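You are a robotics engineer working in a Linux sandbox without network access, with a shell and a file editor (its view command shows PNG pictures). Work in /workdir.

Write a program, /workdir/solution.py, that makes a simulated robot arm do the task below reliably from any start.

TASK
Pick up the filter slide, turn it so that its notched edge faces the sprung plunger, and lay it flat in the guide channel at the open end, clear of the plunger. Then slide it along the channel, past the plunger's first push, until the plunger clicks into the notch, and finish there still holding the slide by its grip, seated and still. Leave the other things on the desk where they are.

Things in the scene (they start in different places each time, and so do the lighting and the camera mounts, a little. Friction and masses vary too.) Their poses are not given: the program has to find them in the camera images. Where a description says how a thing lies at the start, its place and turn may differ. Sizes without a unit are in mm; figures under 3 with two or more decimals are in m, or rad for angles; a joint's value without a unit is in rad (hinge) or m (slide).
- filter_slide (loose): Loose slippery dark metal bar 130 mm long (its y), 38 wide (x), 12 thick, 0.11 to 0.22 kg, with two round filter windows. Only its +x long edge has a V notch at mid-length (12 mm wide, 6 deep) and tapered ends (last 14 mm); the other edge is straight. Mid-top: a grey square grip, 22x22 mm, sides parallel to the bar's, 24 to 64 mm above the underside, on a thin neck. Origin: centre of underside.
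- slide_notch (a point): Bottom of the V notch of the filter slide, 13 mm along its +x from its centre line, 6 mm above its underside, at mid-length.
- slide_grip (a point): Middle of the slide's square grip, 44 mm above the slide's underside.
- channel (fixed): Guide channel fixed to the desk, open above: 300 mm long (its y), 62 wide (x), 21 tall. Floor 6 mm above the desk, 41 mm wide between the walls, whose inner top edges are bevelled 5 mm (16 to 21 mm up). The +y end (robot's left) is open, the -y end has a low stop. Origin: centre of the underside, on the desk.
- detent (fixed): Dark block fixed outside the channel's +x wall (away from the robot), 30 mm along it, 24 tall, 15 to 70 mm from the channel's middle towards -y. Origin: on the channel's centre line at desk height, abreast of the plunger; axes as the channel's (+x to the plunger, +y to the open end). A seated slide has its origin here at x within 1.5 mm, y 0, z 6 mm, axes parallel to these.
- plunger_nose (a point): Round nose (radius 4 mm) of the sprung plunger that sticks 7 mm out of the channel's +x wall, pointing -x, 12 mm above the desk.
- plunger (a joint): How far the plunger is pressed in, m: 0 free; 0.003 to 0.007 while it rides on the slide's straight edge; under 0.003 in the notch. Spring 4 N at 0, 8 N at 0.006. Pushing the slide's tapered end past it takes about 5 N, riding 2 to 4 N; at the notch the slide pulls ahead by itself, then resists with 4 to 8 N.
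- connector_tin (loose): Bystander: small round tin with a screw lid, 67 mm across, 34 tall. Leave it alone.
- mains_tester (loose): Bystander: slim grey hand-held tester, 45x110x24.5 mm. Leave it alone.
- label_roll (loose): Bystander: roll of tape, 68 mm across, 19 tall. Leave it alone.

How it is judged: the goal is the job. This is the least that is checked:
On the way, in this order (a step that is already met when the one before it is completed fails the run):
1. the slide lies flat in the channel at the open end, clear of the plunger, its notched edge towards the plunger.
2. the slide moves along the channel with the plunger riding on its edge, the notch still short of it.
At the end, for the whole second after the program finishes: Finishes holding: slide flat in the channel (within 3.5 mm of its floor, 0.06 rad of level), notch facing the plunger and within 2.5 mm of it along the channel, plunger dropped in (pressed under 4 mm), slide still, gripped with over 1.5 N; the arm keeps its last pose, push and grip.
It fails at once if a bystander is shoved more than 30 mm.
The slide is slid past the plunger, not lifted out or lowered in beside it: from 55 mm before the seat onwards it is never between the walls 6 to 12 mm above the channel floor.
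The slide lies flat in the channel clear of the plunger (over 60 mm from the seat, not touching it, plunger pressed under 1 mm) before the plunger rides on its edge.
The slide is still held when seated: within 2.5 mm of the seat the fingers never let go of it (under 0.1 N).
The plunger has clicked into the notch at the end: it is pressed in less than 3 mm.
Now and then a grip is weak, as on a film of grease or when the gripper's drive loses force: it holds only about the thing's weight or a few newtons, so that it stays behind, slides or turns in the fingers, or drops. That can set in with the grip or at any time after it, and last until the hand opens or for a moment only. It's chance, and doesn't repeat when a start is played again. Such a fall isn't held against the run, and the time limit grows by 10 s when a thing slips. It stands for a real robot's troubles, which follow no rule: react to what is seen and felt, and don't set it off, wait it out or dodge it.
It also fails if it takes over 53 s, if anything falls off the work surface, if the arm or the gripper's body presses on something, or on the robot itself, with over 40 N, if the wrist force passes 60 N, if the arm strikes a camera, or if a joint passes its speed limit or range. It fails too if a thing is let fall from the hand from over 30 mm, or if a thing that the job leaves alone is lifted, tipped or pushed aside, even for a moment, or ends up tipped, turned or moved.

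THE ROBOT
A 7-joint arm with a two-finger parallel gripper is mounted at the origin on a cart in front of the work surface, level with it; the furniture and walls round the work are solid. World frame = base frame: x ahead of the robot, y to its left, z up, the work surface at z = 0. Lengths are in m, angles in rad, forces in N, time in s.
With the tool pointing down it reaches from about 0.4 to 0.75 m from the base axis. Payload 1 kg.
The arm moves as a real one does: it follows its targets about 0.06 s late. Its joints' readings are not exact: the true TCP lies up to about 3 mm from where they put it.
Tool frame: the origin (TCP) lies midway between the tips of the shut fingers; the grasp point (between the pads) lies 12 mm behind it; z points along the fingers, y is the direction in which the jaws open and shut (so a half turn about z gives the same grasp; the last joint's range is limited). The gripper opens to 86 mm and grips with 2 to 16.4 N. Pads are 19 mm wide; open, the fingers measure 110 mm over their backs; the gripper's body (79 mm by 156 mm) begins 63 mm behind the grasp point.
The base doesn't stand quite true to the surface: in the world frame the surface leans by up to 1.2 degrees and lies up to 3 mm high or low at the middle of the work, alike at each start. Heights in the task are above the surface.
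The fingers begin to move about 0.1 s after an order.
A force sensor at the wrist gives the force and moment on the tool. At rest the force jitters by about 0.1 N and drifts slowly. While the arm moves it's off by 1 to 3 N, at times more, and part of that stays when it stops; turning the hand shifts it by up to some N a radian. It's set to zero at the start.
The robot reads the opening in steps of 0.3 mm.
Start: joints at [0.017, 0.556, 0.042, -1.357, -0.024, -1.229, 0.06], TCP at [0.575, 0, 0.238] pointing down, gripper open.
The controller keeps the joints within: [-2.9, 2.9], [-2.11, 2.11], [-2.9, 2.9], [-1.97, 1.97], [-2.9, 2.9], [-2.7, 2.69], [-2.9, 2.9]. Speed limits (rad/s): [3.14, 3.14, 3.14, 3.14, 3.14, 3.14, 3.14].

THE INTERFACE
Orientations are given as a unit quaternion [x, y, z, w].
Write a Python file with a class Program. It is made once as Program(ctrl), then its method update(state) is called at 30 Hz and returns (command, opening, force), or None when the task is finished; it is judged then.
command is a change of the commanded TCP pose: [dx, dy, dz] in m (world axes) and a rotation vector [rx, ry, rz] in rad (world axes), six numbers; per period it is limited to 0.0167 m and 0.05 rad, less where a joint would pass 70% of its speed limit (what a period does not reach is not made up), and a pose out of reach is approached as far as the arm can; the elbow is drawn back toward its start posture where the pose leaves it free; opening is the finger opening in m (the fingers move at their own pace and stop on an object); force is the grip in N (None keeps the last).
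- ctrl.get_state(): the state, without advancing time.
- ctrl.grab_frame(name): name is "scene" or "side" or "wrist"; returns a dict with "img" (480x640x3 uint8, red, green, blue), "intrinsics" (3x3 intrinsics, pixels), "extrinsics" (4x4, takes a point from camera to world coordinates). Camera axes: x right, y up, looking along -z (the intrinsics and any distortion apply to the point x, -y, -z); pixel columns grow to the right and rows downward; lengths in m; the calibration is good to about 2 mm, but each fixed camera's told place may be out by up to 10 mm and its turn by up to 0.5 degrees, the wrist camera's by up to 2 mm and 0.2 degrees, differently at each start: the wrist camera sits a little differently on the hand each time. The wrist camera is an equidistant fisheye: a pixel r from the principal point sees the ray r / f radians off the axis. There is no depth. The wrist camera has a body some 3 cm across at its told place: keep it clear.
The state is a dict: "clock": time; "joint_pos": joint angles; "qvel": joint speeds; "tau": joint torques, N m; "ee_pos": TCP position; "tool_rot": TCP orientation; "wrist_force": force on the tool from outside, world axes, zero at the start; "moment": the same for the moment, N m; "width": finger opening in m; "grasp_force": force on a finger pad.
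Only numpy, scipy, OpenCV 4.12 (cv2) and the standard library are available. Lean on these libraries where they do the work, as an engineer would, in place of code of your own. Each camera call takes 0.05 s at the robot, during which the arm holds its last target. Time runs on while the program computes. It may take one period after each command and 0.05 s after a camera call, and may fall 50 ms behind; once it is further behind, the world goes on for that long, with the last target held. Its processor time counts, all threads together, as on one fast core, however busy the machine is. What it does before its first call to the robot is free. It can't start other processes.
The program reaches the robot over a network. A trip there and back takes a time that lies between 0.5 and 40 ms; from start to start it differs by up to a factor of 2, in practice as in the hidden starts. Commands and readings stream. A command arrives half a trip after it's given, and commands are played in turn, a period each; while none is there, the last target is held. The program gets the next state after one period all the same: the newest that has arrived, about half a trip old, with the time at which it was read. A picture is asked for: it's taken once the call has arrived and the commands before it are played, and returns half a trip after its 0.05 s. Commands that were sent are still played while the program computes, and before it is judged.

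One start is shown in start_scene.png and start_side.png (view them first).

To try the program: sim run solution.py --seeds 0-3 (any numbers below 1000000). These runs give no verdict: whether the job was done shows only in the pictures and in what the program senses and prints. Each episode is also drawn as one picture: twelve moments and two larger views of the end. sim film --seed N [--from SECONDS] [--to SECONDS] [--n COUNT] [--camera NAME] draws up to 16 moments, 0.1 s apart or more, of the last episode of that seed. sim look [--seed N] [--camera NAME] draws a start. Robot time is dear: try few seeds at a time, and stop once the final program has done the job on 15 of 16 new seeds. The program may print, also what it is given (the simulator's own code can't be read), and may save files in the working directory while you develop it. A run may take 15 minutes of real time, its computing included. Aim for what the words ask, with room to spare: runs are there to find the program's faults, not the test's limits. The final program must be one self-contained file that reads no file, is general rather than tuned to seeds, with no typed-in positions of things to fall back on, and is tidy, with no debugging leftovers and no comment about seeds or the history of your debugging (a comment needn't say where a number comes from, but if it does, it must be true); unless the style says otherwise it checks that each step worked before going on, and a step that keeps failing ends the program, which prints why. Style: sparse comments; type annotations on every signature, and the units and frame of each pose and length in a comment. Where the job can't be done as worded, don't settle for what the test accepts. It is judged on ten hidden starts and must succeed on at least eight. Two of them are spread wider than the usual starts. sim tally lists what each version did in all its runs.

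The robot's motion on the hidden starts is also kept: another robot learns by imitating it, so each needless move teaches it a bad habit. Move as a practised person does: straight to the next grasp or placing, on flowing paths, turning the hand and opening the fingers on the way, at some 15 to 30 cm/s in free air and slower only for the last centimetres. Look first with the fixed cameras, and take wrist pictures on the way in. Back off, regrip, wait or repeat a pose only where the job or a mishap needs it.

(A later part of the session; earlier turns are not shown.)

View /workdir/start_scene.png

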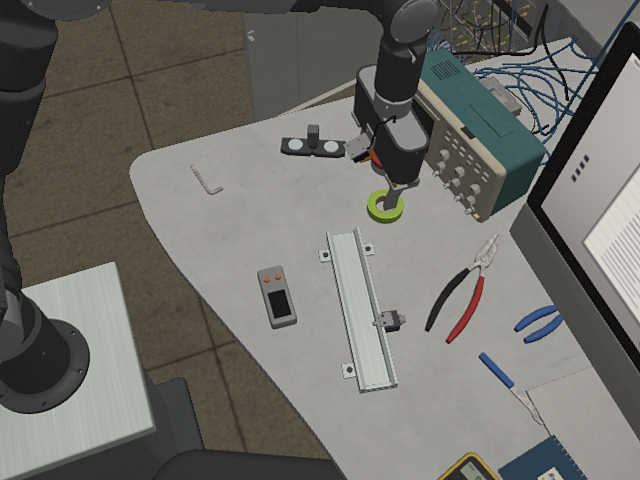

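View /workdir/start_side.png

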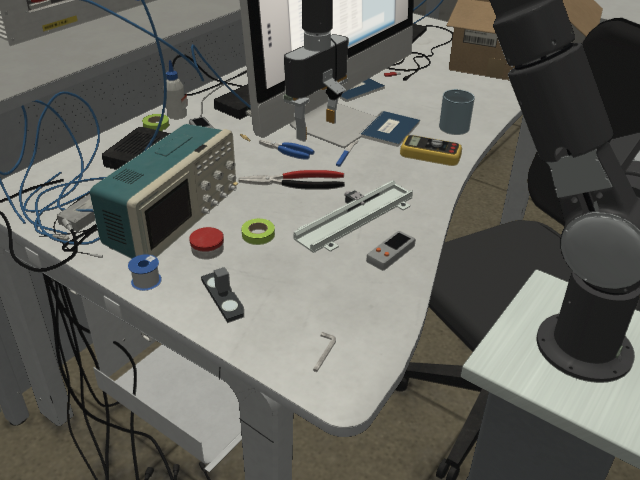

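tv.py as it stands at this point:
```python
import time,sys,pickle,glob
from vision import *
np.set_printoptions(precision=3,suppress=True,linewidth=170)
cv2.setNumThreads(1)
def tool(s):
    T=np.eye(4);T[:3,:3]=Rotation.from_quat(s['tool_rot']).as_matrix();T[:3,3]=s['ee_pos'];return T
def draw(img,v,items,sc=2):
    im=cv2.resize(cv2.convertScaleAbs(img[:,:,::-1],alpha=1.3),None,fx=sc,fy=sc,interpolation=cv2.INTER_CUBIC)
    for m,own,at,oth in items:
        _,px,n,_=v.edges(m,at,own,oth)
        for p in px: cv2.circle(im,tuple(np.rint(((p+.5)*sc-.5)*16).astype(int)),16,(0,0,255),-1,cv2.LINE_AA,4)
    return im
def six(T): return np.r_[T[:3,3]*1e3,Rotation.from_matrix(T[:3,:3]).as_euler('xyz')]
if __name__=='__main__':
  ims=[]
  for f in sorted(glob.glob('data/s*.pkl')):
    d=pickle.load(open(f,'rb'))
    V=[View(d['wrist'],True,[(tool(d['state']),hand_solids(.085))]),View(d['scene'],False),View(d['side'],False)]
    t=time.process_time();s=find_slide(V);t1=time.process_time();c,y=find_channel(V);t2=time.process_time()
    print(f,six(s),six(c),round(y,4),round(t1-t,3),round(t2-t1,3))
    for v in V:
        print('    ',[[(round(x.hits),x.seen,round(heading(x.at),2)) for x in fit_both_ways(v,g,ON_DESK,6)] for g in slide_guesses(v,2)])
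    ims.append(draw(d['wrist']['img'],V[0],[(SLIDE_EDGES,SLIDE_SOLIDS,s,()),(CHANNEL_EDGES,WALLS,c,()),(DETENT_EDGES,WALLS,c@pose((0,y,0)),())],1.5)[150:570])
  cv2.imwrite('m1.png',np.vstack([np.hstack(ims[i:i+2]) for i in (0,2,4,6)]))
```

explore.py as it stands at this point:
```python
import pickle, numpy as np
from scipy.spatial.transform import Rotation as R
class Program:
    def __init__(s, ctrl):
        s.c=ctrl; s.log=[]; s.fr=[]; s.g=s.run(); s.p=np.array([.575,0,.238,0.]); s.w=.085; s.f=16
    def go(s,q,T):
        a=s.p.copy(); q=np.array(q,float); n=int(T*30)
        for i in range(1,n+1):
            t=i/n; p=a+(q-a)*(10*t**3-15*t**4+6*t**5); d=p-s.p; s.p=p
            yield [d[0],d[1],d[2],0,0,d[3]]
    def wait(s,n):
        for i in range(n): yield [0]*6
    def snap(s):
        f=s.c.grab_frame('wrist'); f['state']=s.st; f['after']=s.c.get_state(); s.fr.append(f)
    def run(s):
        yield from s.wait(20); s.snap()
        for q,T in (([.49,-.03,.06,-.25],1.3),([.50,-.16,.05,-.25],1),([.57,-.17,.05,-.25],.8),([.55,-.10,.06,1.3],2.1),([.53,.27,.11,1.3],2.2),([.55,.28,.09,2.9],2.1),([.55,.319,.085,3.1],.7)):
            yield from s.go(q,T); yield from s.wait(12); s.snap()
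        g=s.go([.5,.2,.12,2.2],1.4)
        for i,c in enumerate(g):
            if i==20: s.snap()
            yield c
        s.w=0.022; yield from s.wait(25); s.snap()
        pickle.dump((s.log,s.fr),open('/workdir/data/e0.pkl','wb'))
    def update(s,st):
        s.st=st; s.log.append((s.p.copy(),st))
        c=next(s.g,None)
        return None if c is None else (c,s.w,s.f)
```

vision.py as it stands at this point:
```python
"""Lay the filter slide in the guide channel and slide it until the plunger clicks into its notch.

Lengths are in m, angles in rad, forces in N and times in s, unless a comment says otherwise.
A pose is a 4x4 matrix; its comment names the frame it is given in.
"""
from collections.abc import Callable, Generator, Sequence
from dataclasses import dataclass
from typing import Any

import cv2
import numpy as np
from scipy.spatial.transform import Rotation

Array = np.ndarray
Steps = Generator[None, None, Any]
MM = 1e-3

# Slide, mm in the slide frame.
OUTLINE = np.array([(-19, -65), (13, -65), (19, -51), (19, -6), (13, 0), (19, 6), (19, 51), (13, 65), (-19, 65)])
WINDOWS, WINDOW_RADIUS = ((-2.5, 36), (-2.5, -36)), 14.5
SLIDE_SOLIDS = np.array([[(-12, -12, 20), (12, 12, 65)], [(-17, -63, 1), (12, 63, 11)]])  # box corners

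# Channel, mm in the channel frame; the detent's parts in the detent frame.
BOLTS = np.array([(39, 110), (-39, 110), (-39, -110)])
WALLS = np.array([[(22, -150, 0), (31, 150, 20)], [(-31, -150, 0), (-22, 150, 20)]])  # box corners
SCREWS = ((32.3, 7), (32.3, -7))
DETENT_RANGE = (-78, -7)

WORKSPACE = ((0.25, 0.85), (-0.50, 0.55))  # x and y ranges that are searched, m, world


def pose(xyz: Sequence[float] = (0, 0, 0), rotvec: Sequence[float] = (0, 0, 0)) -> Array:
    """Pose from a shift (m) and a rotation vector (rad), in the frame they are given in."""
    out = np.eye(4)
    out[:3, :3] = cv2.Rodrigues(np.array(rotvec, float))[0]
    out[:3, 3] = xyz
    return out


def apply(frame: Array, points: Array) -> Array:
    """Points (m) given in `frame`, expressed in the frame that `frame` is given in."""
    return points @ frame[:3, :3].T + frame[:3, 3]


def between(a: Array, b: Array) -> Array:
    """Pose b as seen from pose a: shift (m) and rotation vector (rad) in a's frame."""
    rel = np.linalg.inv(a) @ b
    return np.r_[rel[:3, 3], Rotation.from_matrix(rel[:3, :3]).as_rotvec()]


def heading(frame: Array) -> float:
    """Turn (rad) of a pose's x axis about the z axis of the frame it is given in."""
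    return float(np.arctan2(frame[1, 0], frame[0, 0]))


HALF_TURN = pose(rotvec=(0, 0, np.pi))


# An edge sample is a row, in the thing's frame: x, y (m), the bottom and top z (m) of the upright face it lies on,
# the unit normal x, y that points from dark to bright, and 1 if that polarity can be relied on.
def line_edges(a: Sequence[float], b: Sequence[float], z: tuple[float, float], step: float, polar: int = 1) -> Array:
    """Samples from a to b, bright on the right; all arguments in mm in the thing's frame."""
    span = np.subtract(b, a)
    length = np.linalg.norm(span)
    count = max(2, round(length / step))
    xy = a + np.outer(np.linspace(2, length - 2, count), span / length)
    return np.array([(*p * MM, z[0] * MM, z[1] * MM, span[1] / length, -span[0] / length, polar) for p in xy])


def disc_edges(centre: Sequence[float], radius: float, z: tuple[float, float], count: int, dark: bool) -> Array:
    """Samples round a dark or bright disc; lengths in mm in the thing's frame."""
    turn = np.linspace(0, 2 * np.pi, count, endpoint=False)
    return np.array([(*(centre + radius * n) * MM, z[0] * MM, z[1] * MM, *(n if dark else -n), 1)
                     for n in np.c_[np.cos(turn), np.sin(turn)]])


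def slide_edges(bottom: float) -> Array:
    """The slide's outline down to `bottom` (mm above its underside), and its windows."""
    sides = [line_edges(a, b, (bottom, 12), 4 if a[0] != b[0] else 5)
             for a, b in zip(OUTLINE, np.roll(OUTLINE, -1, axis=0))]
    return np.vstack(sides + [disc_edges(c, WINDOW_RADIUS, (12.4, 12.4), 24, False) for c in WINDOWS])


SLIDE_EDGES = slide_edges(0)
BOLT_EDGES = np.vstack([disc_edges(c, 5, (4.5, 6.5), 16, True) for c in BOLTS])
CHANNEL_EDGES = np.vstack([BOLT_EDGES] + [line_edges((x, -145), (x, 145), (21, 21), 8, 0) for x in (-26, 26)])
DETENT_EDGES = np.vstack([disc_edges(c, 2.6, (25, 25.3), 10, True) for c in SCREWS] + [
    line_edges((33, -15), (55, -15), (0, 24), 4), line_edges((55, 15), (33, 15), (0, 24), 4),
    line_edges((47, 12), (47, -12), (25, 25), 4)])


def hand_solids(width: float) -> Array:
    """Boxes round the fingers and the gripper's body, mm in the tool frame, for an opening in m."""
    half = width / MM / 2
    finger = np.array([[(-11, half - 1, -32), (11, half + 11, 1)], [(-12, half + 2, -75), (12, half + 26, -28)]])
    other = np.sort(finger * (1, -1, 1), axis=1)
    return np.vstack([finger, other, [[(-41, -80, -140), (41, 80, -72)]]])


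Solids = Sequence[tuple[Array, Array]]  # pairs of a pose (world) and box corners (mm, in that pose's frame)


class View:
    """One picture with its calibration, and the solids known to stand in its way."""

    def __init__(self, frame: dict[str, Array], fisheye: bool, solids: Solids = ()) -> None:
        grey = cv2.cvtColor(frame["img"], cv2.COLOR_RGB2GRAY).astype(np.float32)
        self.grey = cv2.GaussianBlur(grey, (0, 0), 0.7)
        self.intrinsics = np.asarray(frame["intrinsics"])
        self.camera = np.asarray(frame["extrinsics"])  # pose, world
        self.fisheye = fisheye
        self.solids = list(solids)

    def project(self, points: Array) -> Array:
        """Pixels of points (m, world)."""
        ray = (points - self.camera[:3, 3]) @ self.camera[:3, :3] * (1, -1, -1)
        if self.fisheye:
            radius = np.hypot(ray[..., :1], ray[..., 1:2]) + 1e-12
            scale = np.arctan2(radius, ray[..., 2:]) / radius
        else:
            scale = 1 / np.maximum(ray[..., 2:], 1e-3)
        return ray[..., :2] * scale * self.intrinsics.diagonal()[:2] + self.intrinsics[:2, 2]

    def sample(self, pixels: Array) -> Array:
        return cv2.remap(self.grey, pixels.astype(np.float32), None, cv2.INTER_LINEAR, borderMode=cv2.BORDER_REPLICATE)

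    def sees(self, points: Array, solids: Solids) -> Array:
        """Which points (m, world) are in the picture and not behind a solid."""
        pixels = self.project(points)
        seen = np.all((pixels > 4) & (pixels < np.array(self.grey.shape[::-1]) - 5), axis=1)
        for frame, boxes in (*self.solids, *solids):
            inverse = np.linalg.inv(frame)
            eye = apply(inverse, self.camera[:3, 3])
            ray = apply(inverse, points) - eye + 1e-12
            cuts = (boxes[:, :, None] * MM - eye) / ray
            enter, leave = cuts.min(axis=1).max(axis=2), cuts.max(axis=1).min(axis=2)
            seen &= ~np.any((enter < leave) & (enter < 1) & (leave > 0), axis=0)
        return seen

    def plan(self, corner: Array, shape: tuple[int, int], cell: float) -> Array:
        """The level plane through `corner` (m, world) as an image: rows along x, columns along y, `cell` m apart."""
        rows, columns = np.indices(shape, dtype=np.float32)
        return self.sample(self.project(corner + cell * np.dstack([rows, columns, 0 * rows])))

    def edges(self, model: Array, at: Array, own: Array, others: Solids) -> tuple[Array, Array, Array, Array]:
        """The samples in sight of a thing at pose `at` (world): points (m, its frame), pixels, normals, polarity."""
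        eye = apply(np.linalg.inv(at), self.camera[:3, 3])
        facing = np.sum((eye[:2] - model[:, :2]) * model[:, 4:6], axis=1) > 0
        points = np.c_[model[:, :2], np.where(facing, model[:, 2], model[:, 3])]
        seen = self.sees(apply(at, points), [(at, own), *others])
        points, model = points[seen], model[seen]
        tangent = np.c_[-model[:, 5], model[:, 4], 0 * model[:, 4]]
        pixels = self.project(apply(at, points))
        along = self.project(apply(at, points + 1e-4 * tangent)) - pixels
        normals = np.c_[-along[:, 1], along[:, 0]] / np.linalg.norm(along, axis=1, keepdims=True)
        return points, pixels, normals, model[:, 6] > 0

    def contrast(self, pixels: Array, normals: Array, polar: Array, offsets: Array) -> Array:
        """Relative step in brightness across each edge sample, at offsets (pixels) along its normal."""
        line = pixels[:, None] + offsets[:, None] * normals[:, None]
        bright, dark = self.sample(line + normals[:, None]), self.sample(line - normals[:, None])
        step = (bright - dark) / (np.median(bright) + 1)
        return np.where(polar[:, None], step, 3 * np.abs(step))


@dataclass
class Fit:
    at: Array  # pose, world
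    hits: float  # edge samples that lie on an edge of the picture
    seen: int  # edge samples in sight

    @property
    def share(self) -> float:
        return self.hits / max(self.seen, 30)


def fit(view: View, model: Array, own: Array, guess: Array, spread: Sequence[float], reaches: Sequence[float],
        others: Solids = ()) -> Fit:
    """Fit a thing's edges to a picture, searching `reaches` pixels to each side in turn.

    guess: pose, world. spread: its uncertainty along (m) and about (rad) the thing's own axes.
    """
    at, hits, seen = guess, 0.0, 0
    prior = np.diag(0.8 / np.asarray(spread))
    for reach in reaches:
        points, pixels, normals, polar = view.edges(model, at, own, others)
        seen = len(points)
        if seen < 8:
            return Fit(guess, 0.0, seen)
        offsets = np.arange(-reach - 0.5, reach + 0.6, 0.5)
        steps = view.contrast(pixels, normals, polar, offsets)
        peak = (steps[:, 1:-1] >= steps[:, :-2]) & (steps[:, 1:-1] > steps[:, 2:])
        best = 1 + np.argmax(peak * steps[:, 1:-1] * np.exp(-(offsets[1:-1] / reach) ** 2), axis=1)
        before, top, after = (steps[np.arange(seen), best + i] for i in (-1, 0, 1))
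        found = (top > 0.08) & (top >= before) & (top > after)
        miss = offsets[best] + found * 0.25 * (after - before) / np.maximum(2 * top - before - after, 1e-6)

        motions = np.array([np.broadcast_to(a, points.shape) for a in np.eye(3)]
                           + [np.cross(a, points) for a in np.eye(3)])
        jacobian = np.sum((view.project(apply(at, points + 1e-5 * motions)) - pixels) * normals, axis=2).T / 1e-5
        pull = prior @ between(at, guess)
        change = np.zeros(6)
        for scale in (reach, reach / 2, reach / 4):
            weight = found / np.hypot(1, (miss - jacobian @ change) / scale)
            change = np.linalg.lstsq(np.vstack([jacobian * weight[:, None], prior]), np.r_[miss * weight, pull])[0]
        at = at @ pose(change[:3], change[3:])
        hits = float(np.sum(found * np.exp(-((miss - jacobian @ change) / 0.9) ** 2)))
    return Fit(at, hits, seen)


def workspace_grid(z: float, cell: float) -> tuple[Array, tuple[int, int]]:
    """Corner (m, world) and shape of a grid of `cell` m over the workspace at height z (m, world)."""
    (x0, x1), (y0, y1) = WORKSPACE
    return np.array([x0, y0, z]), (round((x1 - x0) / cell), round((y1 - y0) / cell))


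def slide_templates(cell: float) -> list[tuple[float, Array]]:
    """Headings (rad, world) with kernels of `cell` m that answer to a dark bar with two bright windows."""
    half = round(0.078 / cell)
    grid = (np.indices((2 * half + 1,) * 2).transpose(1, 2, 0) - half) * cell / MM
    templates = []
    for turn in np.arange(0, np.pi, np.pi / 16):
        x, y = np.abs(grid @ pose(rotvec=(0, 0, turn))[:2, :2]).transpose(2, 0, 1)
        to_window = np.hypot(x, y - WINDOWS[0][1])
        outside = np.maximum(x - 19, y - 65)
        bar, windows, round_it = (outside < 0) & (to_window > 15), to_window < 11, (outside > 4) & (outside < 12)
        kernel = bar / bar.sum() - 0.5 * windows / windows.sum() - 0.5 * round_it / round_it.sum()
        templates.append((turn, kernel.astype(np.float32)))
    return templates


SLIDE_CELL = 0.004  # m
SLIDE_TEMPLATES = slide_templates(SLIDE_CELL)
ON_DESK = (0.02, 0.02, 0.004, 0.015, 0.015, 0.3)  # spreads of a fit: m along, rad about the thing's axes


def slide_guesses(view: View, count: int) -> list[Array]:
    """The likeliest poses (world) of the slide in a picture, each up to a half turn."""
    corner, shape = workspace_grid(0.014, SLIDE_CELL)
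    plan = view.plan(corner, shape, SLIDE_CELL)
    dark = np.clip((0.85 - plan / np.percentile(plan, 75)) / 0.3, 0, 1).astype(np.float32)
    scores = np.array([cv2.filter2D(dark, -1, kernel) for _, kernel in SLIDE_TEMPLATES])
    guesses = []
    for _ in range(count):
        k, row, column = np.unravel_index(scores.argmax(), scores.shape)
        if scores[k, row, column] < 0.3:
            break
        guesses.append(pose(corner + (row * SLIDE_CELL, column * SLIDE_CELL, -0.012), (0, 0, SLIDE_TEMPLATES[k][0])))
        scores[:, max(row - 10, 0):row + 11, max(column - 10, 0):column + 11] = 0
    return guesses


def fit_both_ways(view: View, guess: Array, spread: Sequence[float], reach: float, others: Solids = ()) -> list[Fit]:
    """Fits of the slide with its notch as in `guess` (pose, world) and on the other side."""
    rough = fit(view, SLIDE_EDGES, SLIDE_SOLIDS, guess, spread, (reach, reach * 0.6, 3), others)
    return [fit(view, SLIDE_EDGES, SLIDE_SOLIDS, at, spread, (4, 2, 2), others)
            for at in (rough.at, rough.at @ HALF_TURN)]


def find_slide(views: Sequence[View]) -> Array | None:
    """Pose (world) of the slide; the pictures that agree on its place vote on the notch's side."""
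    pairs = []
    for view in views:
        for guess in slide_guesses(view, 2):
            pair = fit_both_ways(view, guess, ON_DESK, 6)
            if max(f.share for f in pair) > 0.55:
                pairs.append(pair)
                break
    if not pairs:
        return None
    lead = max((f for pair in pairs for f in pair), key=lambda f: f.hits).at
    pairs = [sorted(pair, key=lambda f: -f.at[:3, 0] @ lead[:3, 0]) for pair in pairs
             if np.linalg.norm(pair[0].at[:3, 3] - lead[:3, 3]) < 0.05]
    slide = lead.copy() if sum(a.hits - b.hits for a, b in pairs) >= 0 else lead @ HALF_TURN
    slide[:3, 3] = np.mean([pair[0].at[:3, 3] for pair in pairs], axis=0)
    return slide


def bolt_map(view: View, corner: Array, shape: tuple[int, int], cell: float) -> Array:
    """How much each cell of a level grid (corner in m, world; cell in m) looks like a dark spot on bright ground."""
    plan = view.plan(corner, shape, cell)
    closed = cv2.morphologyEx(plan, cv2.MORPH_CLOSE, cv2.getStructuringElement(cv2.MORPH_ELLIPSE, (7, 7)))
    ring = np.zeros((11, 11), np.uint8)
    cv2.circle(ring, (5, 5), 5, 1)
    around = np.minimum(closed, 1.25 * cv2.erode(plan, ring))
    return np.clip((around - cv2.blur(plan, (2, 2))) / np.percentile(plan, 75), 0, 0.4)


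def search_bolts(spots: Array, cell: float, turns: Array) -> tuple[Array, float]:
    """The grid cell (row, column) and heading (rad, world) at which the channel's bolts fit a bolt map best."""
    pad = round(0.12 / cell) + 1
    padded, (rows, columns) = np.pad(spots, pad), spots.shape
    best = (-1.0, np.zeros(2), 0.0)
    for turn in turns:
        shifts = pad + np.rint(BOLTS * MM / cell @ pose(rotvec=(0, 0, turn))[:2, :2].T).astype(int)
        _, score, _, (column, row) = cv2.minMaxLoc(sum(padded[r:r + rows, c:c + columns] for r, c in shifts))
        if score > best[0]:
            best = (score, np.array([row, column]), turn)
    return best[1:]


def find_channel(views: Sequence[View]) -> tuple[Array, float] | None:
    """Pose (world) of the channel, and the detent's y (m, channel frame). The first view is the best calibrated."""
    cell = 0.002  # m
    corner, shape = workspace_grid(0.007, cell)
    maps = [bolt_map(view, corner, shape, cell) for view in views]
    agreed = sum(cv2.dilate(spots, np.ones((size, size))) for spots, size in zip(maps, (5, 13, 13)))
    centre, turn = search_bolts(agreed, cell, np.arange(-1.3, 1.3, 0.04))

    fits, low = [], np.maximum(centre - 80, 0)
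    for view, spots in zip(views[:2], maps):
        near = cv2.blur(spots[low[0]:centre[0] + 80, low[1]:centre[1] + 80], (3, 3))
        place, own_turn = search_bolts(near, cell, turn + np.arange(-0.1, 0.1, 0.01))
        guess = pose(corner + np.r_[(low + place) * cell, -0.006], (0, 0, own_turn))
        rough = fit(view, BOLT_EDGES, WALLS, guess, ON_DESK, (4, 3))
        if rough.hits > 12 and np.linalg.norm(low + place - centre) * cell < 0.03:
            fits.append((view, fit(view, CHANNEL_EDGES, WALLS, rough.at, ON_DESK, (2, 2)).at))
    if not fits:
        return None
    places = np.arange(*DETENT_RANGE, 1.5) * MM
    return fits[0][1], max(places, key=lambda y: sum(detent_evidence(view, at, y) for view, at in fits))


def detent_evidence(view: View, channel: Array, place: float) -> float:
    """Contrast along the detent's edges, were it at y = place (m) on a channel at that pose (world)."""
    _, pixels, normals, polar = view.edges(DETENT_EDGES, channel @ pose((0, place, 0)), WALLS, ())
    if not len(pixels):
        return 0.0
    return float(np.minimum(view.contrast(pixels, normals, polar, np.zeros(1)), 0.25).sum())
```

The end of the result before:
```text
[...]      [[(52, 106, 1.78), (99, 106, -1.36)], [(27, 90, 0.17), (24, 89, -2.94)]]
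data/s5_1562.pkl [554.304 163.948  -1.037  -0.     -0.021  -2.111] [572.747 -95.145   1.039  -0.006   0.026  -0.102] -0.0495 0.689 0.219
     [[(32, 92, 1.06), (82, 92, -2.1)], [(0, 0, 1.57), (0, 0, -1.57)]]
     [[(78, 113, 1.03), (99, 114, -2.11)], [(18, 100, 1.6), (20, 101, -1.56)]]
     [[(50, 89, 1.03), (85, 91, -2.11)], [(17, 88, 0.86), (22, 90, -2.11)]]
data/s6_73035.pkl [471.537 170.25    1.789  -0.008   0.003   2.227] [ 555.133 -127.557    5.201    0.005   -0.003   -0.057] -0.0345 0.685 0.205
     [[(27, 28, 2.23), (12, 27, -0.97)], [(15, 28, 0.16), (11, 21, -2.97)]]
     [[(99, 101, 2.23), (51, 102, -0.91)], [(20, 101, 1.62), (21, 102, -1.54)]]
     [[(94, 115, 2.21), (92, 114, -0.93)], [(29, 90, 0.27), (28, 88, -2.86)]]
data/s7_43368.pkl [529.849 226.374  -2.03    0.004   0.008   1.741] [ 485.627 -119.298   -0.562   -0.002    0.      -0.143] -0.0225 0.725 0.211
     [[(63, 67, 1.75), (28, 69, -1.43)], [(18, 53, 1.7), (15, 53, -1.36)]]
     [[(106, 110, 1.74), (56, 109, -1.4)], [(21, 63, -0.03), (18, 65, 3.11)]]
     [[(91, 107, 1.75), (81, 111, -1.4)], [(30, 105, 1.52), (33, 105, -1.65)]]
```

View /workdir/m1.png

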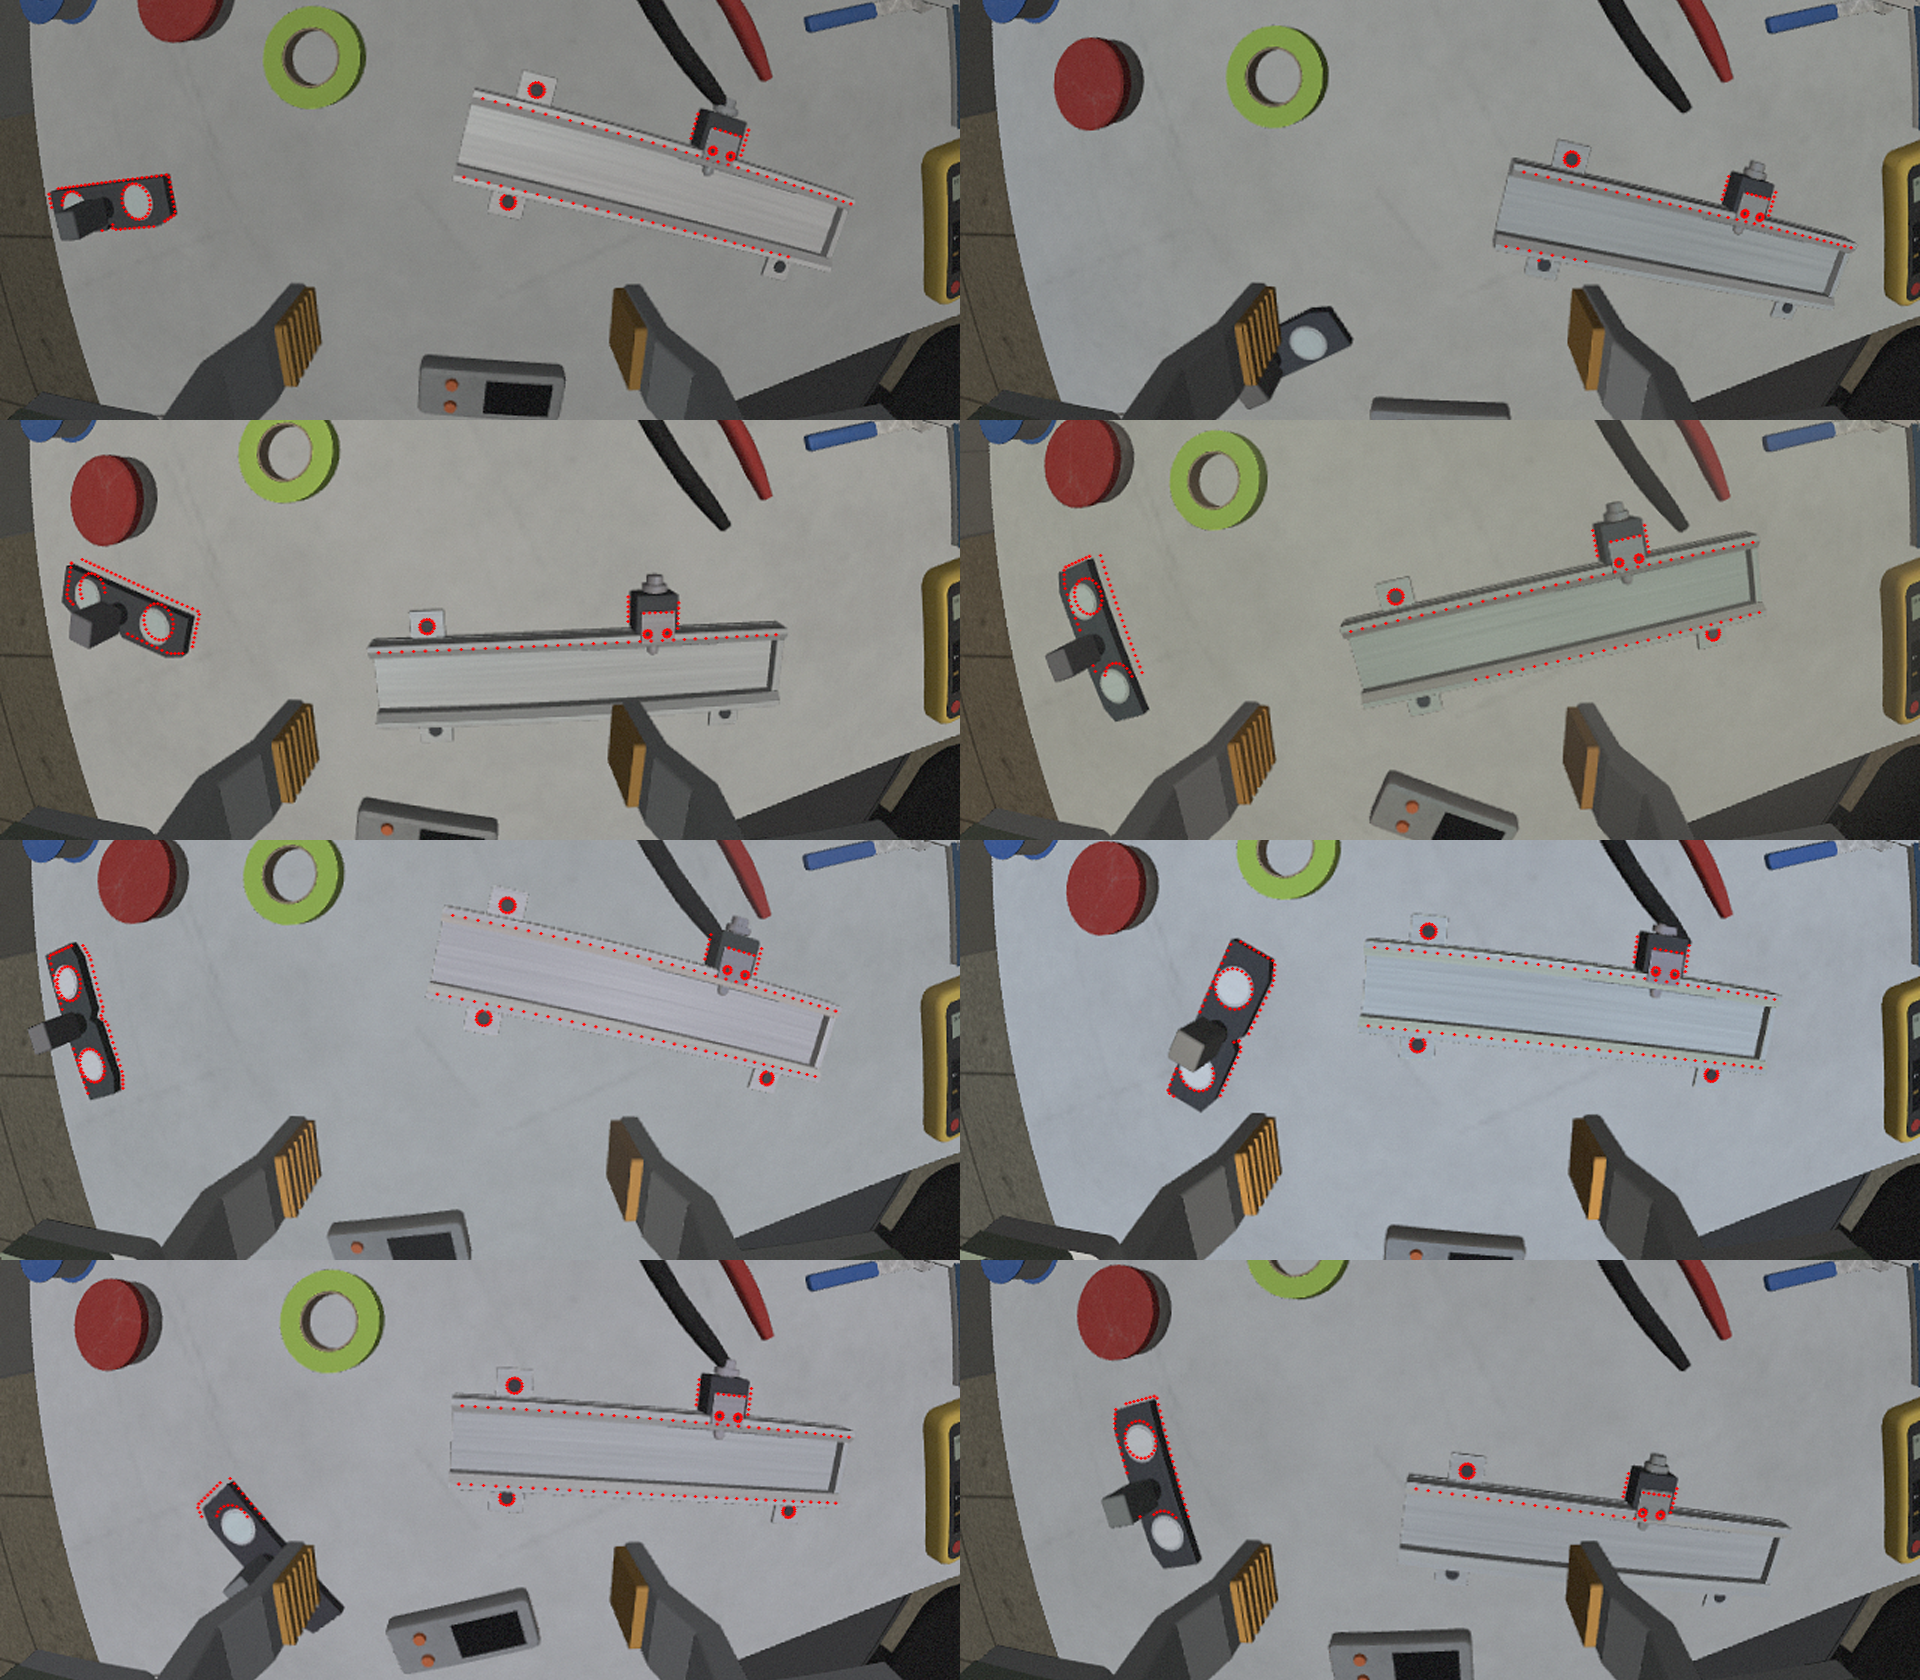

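```bash
cd /workdir; sed -i 's/\[\[(-41, -80, -140), (41, 80, -72)\]\]/[[(-32, -80, -140), (32, 80, -106)]]/' vision.py; cat > tv2.py <<'E'
from tv import *
import cProfile,pstats
d=pickle.load(open(glob.glob('data/s0*')[0],'rb'))
V=[View(d['wrist'],True,[(tool(d['state']),hand_solids(.085))]),View(d['scene'],False),View(d['side'],False)]
cProfile.run('s=find_slide(V);c,y=find_channel(V)','p.out');pstats.Stats('p.out').sort_stats('tottime').print_stats(8)
log,fr=pickle.load(open('data/e0.pkl','rb'))
ims=[]
for i,f in enumerate(fr):
    v=View(f,True,[(tool(f['after']),hand_solids(f['after']['width']))])
    if i<5:
        a=fit(v,BOLT_EDGES,WALLS,c,(.004,.004,.004,.02,.02,.01),(8,4));b=fit(v,CHANNEL_EDGES,WALLS,a.at,(.004,.004,.004,.02,.02,.01),(3,2,2))
        e=fit(v,DETENT_EDGES,WALLS,b.at@pose((0,y,0)),(.002,.003,.002,1e-4,1e-4,1e-4),(4,2))
        print(i,six(b.at),b.hits,b.seen,between(b.at,e.at)[:3]*1e3,e.hits,e.seen);it=[(CHANNEL_EDGES,WALLS,b.at,()),(DETENT_EDGES,WALLS,e.at,())]
    else:
        t=time.process_time();p=fit_both_ways(v,s,(.02,.02,.01,.05,.05,.3),20);print(i,six(p[0].at),p[0].hits,p[0].seen,p[1].hits,time.process_time()-t);it=[(SLIDE_EDGES,SLIDE_SOLIDS,p[0].at,())]
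    im=draw(f['img'],v,it,1.5)
    uv=np.indices((60,80))[::-1].reshape(2,-1).T*8.+4;K=v.intrinsics;a=(uv-K[:2,2])/K[0,0];r=np.linalg.norm(a,axis=1,keepdims=True)
    P=apply(v.camera,np.c_[a/r*np.sin(r),np.cos(r)]*[1,-1,-1]*.3)
    for p in uv[~v.sees(P,())]: cv2.circle(im,tuple((p*1.5).astype(int)),1,(0,255,0),-1)
    ims.append(im)
cv2.imwrite('m1.png',np.vstack([np.hstack([ims[2],ims[4]]),np.hstack([ims[7],ims[9]])]))
E
python3 tv2.py
```

View /workdir/m1.png

```text
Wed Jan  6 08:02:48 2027    p.out

         59284 function calls (59278 primitive calls) in 0.734 seconds

   Ordered by: internal time
   List reduced from 217 to 8 due to restriction <8>

   ncalls  tottime  percall  cumtime  percall filename:lineno(function)
       48    0.484    0.010    0.484    0.010 {filter2D}
      434    0.085    0.000    0.085    0.000 /workdir/vision.py:114(project)
        6    0.013    0.002    0.099    0.017 /workdir/vision.py:140(plan)
      155    0.012    0.000    0.060    0.000 {built-in method builtins.sum}
     1958    0.008    0.000    0.008    0.000 {method 'reduce' of 'numpy.ufunc' objects}
      268    0.007    0.000    0.007    0.000 {remap}
      131    0.007    0.000    0.022    0.000 /workdir/vision.py:127(sees)


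0 [ 560.145 -132.327    3.675    0.007    0.012   -0.237] 107.36907392664374 115 [ -0.208 -19.439  -0.766] 28.260851052032702 38
1 [ 559.899 -130.131    3.781    0.005   -0.003   -0.234] 103.18924382406851 109 [  0.127 -20.272  -2.937] 25.440312507862863 37
2 [ 558.823 -130.672    3.713    0.006    0.003   -0.234] 105.65270589784473 114 [ -0.239 -19.817  -2.983] 30.132901750411087 38
3 [ 558.613 -129.582    2.284    0.004    0.02    -0.233] 67.37664914402377 70 [ -0.451 -21.636  -1.189] 30.122129327777888 38
4 [ 559.753 -133.067    4.357   -0.001    0.003   -0.235] 80.08383392243913 85 [ -0.389 -19.155  -1.368] 18.556616505527735 24
5 [548.098 305.183   6.367  -0.008   0.073  -3.063] 99.94717484220156 107 48.03696698952547 0.013010965999999957
6 [550.601 305.426   6.265  -0.007   0.056  -3.063] 102.53676579177355 114 47.01200780469078 0.013077836999999981
7 [551.041 305.618   6.217   0.003   0.06   -3.065] 92.04733925198299 103 44.47355822352796 0.012610314999999872
8 [550.429 305.158   5.855  -0.001   0.058  -3.064] 98.35371103226723 113 46.18294032746902 0.01311626900000018
9 [549.068 304.768   5.147  -0.016   0.056  -3.058] 96.77620424499699 110 47.485146555476845 0.012950707000000339
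```

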